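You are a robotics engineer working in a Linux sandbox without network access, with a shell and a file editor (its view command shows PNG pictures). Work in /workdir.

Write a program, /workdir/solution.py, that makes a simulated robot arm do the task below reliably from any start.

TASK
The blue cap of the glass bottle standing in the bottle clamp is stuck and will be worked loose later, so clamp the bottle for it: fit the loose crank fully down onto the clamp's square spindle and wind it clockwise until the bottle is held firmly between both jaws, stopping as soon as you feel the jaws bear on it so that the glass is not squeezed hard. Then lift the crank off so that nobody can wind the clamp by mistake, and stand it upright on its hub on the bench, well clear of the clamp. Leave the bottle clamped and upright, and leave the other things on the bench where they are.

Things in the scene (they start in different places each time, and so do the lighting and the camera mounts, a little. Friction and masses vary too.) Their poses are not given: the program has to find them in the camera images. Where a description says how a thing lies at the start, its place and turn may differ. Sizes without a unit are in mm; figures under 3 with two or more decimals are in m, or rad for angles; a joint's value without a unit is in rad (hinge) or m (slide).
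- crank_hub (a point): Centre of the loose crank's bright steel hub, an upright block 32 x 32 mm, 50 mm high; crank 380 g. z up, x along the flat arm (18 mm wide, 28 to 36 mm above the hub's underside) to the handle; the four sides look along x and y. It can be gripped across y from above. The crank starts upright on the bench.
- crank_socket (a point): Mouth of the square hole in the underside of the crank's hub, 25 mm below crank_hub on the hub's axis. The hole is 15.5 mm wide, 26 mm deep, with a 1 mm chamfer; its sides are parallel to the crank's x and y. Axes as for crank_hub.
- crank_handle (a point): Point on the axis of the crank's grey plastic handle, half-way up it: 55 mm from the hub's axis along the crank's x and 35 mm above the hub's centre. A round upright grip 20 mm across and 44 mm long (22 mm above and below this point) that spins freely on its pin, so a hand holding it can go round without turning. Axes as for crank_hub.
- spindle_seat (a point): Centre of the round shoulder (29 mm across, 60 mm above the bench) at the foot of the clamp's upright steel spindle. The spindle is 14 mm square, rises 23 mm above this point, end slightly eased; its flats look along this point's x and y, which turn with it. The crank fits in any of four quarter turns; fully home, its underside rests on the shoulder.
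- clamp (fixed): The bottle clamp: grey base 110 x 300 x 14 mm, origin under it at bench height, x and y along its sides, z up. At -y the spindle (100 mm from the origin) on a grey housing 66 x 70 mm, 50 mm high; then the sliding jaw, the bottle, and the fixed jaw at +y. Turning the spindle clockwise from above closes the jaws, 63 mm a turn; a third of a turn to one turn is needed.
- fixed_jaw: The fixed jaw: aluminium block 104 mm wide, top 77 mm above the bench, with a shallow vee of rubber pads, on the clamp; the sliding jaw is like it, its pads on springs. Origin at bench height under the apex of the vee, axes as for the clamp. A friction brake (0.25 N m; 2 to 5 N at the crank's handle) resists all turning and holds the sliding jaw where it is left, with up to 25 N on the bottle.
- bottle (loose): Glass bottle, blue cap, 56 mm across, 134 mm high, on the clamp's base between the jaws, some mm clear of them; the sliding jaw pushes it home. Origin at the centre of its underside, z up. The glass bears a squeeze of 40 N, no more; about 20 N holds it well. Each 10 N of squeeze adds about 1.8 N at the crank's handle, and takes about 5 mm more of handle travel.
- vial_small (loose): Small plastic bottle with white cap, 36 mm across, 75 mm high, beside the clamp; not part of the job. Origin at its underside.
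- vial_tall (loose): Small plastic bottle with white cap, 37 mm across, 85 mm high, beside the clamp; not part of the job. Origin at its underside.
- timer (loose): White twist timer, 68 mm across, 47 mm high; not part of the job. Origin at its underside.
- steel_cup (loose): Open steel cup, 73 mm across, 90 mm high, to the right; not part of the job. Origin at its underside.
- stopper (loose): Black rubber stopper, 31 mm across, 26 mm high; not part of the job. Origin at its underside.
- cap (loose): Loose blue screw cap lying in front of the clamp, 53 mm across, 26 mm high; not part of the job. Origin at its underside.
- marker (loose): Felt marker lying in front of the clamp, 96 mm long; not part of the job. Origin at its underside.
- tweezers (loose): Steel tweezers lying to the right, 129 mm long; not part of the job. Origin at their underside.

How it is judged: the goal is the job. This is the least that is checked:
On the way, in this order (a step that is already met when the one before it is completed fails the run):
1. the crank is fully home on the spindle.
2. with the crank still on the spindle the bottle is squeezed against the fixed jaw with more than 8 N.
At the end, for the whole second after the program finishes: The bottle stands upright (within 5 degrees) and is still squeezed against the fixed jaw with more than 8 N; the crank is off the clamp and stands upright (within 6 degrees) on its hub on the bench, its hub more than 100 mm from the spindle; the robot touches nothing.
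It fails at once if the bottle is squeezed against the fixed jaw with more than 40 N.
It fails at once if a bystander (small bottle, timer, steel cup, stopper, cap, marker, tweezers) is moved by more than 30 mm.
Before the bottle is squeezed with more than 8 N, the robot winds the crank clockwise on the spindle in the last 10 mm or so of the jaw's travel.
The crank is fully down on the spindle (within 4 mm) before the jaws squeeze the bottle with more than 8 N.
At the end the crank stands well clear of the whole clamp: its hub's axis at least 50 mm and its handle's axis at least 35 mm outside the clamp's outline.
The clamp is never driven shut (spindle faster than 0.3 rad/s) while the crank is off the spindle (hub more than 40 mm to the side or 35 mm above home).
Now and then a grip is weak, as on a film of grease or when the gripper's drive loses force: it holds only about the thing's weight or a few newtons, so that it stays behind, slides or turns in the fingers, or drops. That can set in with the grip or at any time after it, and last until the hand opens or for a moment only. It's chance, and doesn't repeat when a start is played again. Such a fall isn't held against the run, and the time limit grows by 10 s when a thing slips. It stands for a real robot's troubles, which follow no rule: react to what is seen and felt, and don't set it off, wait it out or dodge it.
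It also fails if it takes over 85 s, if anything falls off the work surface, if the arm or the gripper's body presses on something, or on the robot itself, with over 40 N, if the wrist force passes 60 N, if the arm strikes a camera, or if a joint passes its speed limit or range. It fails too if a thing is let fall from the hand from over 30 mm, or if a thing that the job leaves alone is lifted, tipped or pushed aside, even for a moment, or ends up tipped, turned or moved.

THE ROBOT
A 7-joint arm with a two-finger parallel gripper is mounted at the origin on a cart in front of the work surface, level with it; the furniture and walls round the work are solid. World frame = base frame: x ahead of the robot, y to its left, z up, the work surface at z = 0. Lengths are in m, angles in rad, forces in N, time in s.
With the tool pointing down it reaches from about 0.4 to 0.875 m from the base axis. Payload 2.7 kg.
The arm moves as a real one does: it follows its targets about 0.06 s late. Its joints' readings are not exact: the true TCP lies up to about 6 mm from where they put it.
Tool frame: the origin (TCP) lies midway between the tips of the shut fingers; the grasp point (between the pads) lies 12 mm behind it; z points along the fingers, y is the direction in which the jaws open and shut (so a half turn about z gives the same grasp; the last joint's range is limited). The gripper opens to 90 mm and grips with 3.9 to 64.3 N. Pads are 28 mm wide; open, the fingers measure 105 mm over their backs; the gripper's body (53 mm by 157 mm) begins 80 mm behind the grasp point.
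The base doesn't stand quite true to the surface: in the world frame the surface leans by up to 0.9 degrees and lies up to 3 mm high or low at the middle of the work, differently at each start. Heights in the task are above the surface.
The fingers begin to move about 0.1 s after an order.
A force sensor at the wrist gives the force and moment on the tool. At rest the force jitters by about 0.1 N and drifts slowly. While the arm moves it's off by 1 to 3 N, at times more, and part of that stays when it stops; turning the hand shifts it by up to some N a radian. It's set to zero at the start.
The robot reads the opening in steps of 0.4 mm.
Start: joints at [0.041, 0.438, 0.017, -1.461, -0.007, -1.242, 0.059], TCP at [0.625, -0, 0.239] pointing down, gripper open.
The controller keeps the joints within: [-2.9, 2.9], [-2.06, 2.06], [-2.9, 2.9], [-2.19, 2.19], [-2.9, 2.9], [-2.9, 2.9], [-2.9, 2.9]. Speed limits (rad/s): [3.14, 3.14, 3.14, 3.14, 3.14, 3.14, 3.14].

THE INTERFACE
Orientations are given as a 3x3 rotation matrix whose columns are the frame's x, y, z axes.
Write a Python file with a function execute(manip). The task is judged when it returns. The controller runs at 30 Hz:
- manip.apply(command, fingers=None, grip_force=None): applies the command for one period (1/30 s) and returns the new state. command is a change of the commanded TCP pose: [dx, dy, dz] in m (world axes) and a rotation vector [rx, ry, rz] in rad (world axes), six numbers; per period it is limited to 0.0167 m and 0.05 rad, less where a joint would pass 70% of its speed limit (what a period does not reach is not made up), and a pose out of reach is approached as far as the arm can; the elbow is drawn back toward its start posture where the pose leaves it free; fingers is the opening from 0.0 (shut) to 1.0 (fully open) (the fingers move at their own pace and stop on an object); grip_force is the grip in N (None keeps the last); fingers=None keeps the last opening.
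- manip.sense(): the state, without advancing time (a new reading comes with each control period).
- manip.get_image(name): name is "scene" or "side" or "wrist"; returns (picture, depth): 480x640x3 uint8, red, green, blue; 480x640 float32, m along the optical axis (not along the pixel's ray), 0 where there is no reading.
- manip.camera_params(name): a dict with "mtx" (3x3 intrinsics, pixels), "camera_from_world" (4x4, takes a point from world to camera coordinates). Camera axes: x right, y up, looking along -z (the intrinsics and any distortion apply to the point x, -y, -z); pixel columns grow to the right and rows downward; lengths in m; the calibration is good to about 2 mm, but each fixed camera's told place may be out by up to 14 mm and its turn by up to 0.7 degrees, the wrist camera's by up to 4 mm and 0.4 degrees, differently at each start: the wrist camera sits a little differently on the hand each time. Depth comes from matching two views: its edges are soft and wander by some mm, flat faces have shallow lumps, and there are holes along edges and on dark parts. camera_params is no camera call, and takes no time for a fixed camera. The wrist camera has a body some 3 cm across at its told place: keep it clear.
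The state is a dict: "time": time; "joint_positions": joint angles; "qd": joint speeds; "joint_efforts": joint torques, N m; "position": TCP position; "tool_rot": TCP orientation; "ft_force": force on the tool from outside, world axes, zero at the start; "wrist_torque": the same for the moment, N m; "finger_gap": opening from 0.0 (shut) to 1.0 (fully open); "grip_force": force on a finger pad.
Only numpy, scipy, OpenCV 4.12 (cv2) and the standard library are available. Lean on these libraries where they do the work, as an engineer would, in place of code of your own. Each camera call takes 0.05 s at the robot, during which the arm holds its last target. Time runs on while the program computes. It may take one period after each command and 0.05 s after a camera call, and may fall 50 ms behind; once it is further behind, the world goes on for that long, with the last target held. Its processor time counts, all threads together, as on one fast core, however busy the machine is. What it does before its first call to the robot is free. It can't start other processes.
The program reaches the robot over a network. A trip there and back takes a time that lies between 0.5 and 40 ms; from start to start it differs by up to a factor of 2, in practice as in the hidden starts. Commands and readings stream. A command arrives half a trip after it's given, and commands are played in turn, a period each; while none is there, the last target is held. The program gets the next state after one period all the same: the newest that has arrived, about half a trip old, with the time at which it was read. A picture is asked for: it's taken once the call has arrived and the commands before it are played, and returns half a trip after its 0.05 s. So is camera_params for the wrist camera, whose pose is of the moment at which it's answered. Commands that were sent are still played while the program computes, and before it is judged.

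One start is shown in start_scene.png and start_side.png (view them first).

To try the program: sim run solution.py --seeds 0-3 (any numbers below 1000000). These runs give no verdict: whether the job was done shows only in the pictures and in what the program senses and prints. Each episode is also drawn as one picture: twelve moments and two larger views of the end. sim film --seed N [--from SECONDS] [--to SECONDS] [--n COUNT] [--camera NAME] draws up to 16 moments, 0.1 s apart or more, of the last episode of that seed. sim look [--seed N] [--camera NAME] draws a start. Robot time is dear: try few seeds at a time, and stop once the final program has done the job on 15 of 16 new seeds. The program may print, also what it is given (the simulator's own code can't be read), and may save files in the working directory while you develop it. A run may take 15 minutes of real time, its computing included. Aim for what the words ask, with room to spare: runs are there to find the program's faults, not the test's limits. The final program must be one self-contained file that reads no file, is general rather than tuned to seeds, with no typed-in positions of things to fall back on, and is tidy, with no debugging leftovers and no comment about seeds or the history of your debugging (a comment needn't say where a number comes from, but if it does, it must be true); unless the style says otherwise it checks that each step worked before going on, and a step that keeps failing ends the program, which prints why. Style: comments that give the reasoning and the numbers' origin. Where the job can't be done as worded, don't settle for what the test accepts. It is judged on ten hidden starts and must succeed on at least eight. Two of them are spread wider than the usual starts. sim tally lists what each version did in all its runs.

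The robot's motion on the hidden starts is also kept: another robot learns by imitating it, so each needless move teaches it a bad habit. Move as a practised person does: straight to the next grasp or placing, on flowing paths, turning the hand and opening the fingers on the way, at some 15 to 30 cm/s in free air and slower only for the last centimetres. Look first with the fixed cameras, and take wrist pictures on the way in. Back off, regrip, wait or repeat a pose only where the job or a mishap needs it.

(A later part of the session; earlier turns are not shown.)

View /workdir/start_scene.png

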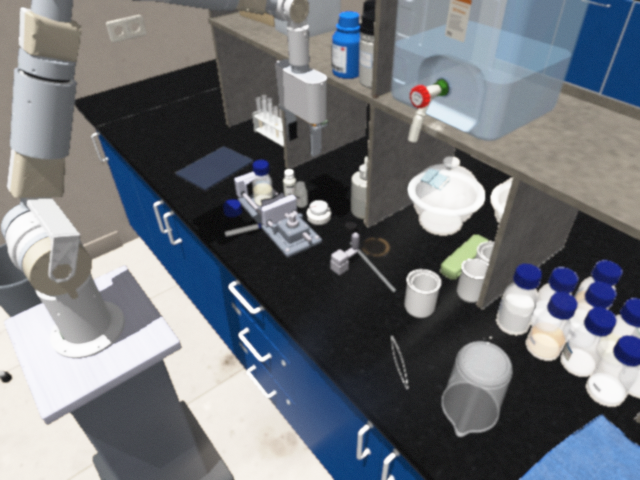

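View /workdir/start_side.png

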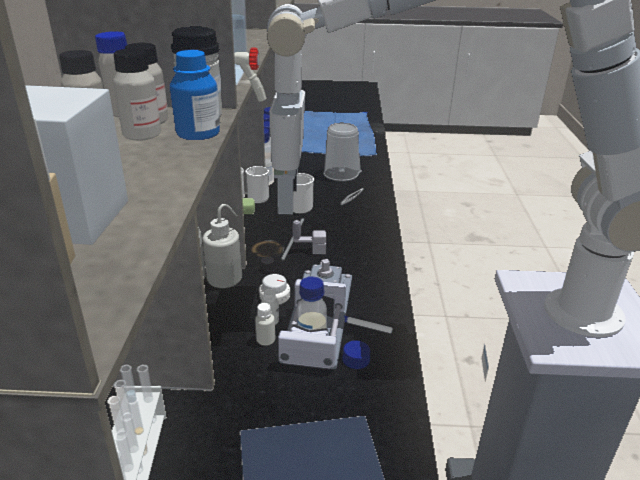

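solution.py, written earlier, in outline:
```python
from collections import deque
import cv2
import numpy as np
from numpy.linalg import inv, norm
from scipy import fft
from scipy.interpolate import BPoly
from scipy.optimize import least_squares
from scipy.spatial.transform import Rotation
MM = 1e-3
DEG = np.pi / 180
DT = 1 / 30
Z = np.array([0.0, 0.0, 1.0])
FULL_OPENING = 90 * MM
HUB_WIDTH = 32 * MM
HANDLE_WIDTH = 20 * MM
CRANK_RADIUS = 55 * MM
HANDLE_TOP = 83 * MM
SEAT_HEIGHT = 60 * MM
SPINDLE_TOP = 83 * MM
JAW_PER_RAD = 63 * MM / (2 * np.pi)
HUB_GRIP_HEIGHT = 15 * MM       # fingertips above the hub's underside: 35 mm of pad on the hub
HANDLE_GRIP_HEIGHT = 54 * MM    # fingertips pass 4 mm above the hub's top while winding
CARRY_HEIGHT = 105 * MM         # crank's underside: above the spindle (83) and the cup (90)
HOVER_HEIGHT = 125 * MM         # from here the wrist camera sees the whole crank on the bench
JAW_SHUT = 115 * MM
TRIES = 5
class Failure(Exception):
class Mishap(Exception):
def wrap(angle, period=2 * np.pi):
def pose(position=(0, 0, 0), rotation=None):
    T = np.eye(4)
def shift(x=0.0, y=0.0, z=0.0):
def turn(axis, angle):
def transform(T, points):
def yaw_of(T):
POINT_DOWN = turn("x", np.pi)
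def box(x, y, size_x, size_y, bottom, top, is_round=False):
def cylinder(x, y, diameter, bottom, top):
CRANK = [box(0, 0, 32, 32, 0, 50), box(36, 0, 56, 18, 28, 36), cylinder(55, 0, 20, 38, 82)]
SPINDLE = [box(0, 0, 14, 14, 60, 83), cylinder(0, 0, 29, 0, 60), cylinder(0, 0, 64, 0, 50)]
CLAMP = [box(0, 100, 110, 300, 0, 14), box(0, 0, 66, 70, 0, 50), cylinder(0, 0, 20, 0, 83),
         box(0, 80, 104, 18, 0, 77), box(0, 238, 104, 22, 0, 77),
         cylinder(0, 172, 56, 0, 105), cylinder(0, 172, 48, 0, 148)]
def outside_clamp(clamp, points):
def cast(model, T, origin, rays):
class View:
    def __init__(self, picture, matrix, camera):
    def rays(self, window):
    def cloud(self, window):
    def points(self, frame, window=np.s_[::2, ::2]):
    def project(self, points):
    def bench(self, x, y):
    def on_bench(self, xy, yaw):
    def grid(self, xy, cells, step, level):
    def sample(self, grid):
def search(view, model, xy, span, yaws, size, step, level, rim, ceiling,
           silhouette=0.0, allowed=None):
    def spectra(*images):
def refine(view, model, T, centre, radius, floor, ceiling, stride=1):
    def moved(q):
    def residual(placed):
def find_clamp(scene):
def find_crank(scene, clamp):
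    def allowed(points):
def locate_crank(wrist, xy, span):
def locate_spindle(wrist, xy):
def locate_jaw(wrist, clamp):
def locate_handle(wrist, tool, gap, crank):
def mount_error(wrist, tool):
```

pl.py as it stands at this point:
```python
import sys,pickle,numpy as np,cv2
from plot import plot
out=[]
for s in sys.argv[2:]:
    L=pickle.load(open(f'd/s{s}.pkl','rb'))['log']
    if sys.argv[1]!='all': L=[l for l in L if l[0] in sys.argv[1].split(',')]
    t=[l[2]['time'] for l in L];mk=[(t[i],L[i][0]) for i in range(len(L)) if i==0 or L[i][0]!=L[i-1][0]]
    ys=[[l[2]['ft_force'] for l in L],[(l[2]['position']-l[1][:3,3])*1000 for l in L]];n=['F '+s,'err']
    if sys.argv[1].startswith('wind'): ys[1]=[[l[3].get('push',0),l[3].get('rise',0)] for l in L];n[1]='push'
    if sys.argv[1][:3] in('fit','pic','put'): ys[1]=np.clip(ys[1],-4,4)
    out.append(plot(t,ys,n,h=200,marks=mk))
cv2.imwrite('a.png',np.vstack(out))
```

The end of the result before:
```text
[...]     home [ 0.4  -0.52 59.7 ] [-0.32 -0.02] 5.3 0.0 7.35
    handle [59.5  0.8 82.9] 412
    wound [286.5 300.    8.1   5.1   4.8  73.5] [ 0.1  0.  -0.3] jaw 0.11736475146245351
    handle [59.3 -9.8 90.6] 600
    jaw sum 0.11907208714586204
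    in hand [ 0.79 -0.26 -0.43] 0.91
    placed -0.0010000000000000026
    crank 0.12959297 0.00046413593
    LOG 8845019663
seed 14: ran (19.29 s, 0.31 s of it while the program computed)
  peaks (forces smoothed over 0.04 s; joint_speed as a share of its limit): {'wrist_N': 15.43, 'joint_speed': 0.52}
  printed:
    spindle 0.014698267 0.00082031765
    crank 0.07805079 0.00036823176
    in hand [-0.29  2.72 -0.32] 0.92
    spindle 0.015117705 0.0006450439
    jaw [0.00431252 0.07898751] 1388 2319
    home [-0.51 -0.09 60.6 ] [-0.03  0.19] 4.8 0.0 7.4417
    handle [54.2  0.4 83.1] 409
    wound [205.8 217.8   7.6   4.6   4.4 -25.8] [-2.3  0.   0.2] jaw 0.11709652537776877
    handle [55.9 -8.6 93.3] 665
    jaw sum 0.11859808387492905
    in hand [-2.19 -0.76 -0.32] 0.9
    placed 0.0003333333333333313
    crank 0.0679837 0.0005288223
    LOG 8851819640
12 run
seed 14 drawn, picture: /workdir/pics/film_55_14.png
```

```bash
cd /workdir; python3 pl.py turn_handle 12 10 8 13 >/dev/null; sed -i "s/startswith('wind')/startswith('turn')/; s/in('fit','pic','put')/in('low','pic','put')/" pl.py;  python3 pl.py turn_handle 12 10 8 13; mv a.png b.png; python3 pl.py all 6 9; mv a.png c.png; python3 pl.py lower 5 6 9 10
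```

View /workdir/a.png

View /workdir/b.png

View /workdir/c.png

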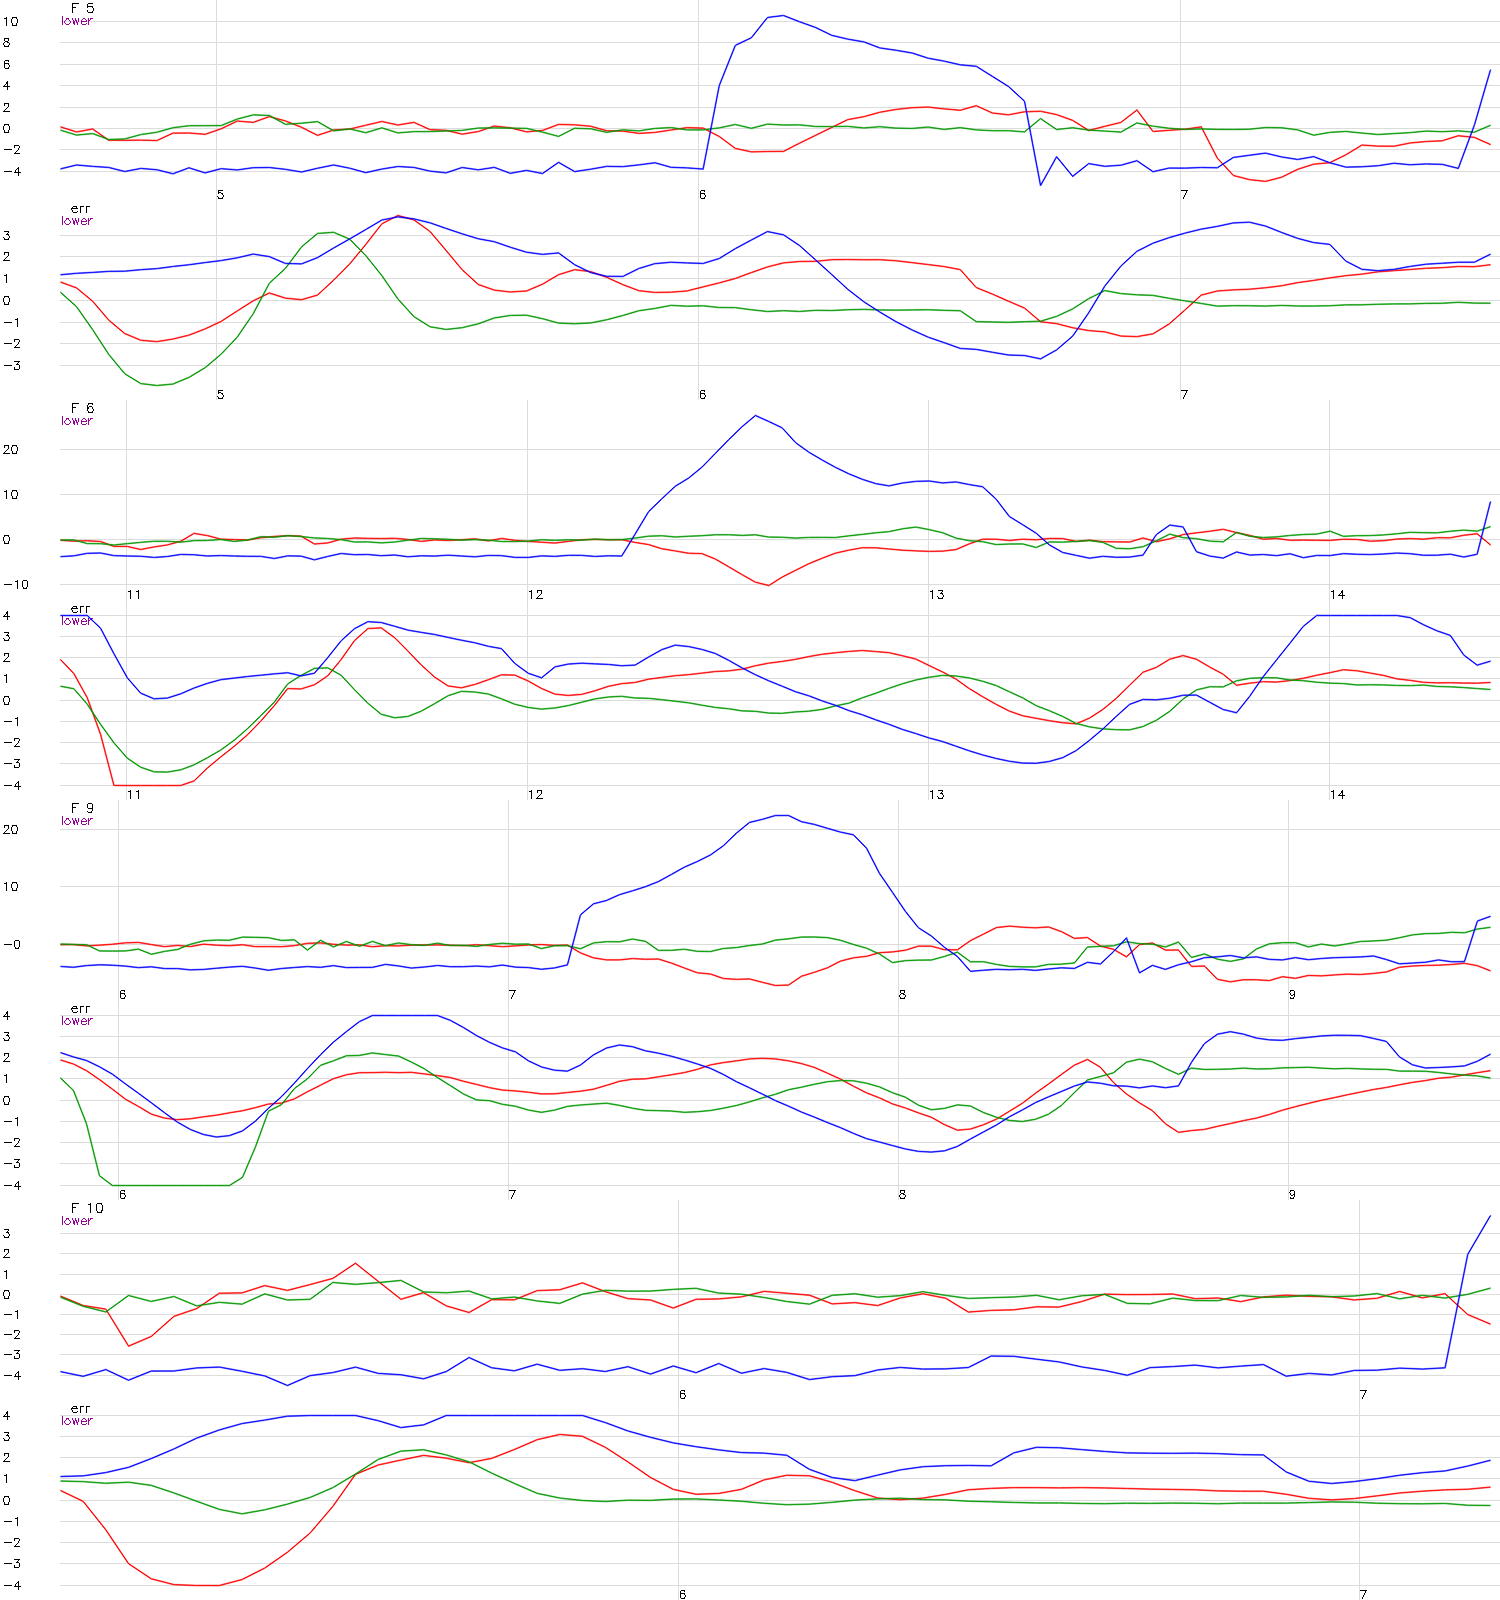

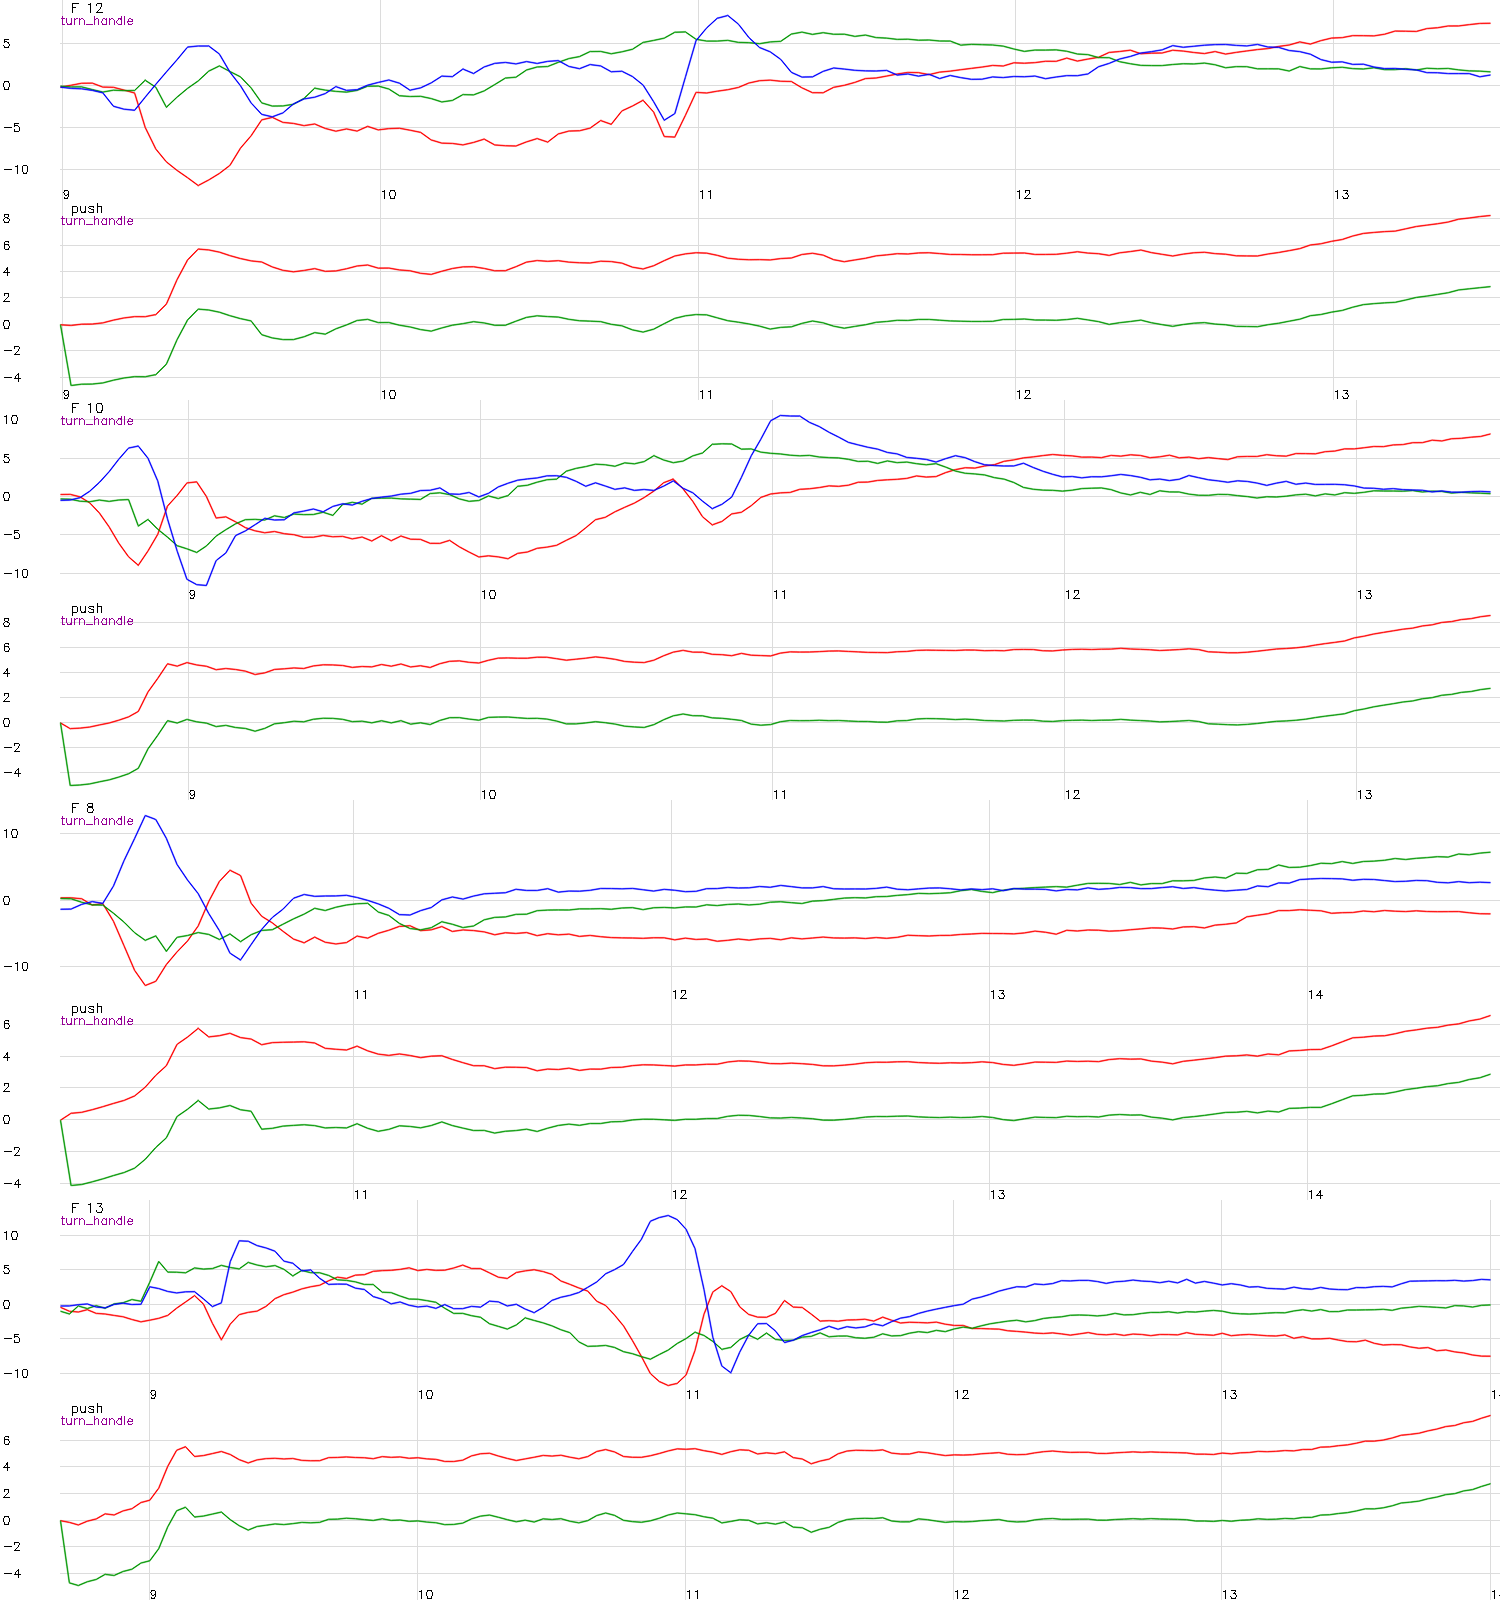

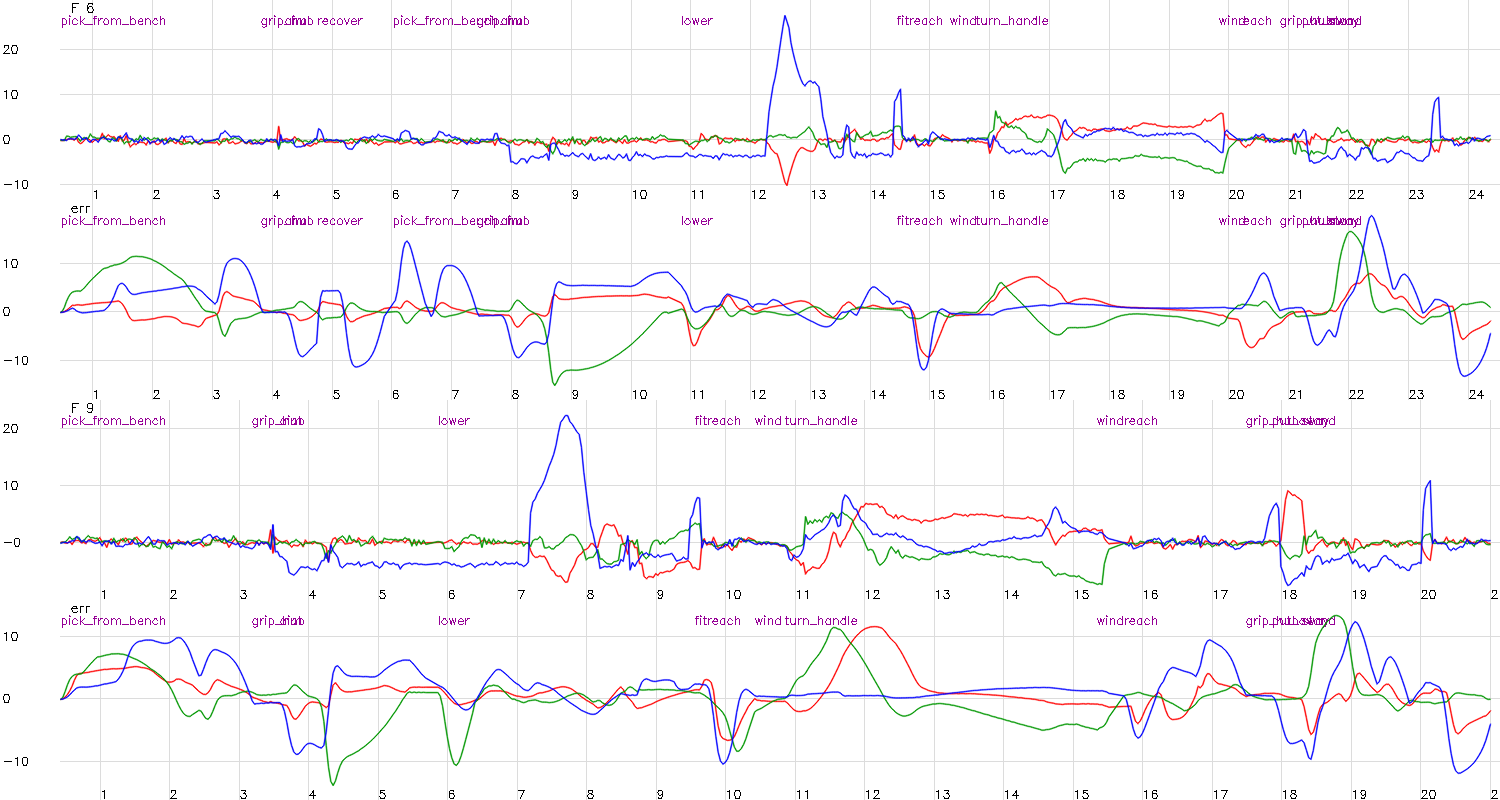

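```bash
cd /workdir; cat > t6.py <<'E'
from solution import *
import solution,pickle,sys
solution.print=lambda *a:None
T=[]
for s in sys.argv[1:]:
    o=pickle.load(open(f'd/s{s}.pkl','rb'));K=o['par']['wrist']['mtx']
    sh=[x for x in o['shots'] if x[1]=='look_at_held'][0];st=sh[3];tool=pose(st['position'],st['tool_rot']);v=View(sh[2],K,tool@o['mount'])
    sp=o['job']['spindle']
    L=[l for l in o['log'] if l[0]=='lower']
    c=[(crank_in_hand(v,tool,inv(hand_on(np.eye(4),f))),f) for f in(0,1)]
    pts=v.points(tool);front=((abs(pts[:,0]-.055)<.01)&(abs(pts[:,1])<.01)&(pts[:,2]<-.05)).sum()>30
    held=c[1-front][0]
    r=[]
    for l in L:
        p=(pose(l[2]['position'],l[2]['tool_rot'])@held)[:3,3];q=transform(inv(sp),p);w=sp[:3,:3]@(q*[1,1,0])
        r.append(np.r_[q[2],w[:2]]*1000),r.append(l[2]['ft_force'])
    r=np.array(r).reshape(-1,6);i0=np.argmax(r[:,0]<84);i1=np.argmax(r[:,0]<80);k=(r[:,0]<79)&(r[:,0]>62)
    pre=[l for l in o['log'] if l[0]=='aim'][-1][2]
    print(s,'front' if front else 'back ','yaw %4.0f'%(yaw_of(tool)/DEG),'turn %3.0f'%((yaw_of(L[-1][1])-yaw_of(tool))/DEG),'top',r[i0,1:3].round(1),'in',r[i1,1:3].round(1),'down',r[k,1:3].mean(0).round(1),'F',r[k,3:5].mean(0).round(1),'moved in shot',((st['position']-pre['position'])*1000).round(1),(v.plane*1000).round(),'minz at block',r[i0:i1,0].round(1)[[0,len(r[i0:i1])//2]])
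    im=cv2.resize(cv2.convertScaleAbs(sh[2][0][130:380,200:460,::-1],alpha=1.3),None,fx=2,fy=2,interpolation=cv2.INTER_CUBIC)
    for M,h,z in((sp,.007,.083),(tool@held,.016,.05),(tool@held,.016,0)):
        P=transform(M,[(-h,-h,z),(h,-h,z),(h,h,z),(-h,h,z)]);cv2.polylines(im,[(((v.project(P)[0]-(200,130))*2+.5)*16).astype(np.int32)],True,(0,0,255),1,cv2.LINE_AA,4)
    T.append(im)
cv2.imwrite('a.png',np.vstack([np.hstack(T[:3]),np.hstack(T[3:6])]))
E
python3 t6.py 5 6 9 10 4 11 2 7 8 12 13 14
```

View /workdir/a.png

```text
5 back  yaw   31 turn  -0 top [ 0.4 -0.3] in [-1.2  1.1] down [0.7 0.6] F [-2.5 -0.1] moved in shot [ 0.  -0.6  0.2] [-14.  17.   6.] minz at block [83.6 80.5]
6 front yaw  -14 turn   4 top [0.4 0.2] in [-1.7 -1.3] down [-1.2 -1.3] F [0.1 1.3] moved in shot [ 0.5 -0.  -0.2] [-26.  10.  15.] minz at block [83.5 81.3]
9 front yaw   39 turn  -0 top [ 0.2 -0.4] in [ 0.2 -0.6] down [ 0.4 -0.9] F [-5.3 -0.2] moved in shot [-0.   0.  -0.5] [-21.   2.   9.] minz at block [83.7 80.8]
10 back  yaw    0 turn  -9 top [ 0.7 -0.1] in [ 0.4 -0.1] down [ 0.2 -0.2] F [-0.2 -0.2] moved in shot [ 0.1  0.3 -0. ] [-24.  17.  14.] minz at block [83.6 81.9]
4 back  yaw   28 turn   8 top [ 0.5 -0.3] in [ 0.1 -0. ] down [-0.2 -0.2] F [0.3 0. ] moved in shot [-0.3 -0.6  0. ] [-25.   1.  14.] minz at block [83.5 81.4]
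11 front yaw    8 turn  -0 top [ 0.1 -0.1] in [ 0. -0.] down [ 0.1 -0.1] F [ 0.2 -0.1] moved in shot [-0.3  0.  -0. ] [-9. -5. -1.] minz at block [83.8 82.1]
2 back  yaw   31 turn   4 top [0.1 0.1] in [ 0.5 -0.1] down [-0.1  0.1] F [0.1 0. ] moved in shot [-0.1 -0.1  0. ] [-9. 14.  4.] minz at block [83.7 81.7]
7 back  yaw    1 turn  -8 top [-0.2  0.9] in [0.1 0.1] down [ 0.4 -0.1] F [0.  0.1] moved in shot [ 0.2  0.2 -0.5] [-12.  16.   6.] minz at block [83.9 82.7]
8 back  yaw   12 turn   6 top [ 0.4 -0.2] in [ 0.1 -0. ] down [ 0.1 -0. ] F [-0.4  0.1] moved in shot [-0.  -0.  -0.3] [-22.  -1.   9.] minz at block [83.6 82.4]
12 back  yaw  -12 turn  -4 top [ 0.5 -0. ] in [0.9 0.2] down [0.3 0.3] F [0.  0.9] moved in shot [-0.2 -0.6 -0.1] [-6.  0.  0.] minz at block [83.9 81.2]
13 front yaw  -12 turn  40 top [-0.2  0.1] in [-0.1 -0.1] down [1.1 0. ] F [-0.4  0.3] moved in shot [-0.2 -0.5  0.1] [-21.   4.  11.] minz at block [83.3 81.7]
14 back  yaw  -36 turn  -1 top [0.7 0. ] in [ 0.4 -0.1] down [ 0.4 -0. ] F [-0.   0.1] moved in shot [-0.7 -0.2 -0.5] [-5.  1. -1.] minz at block [83.4 81.3]
```

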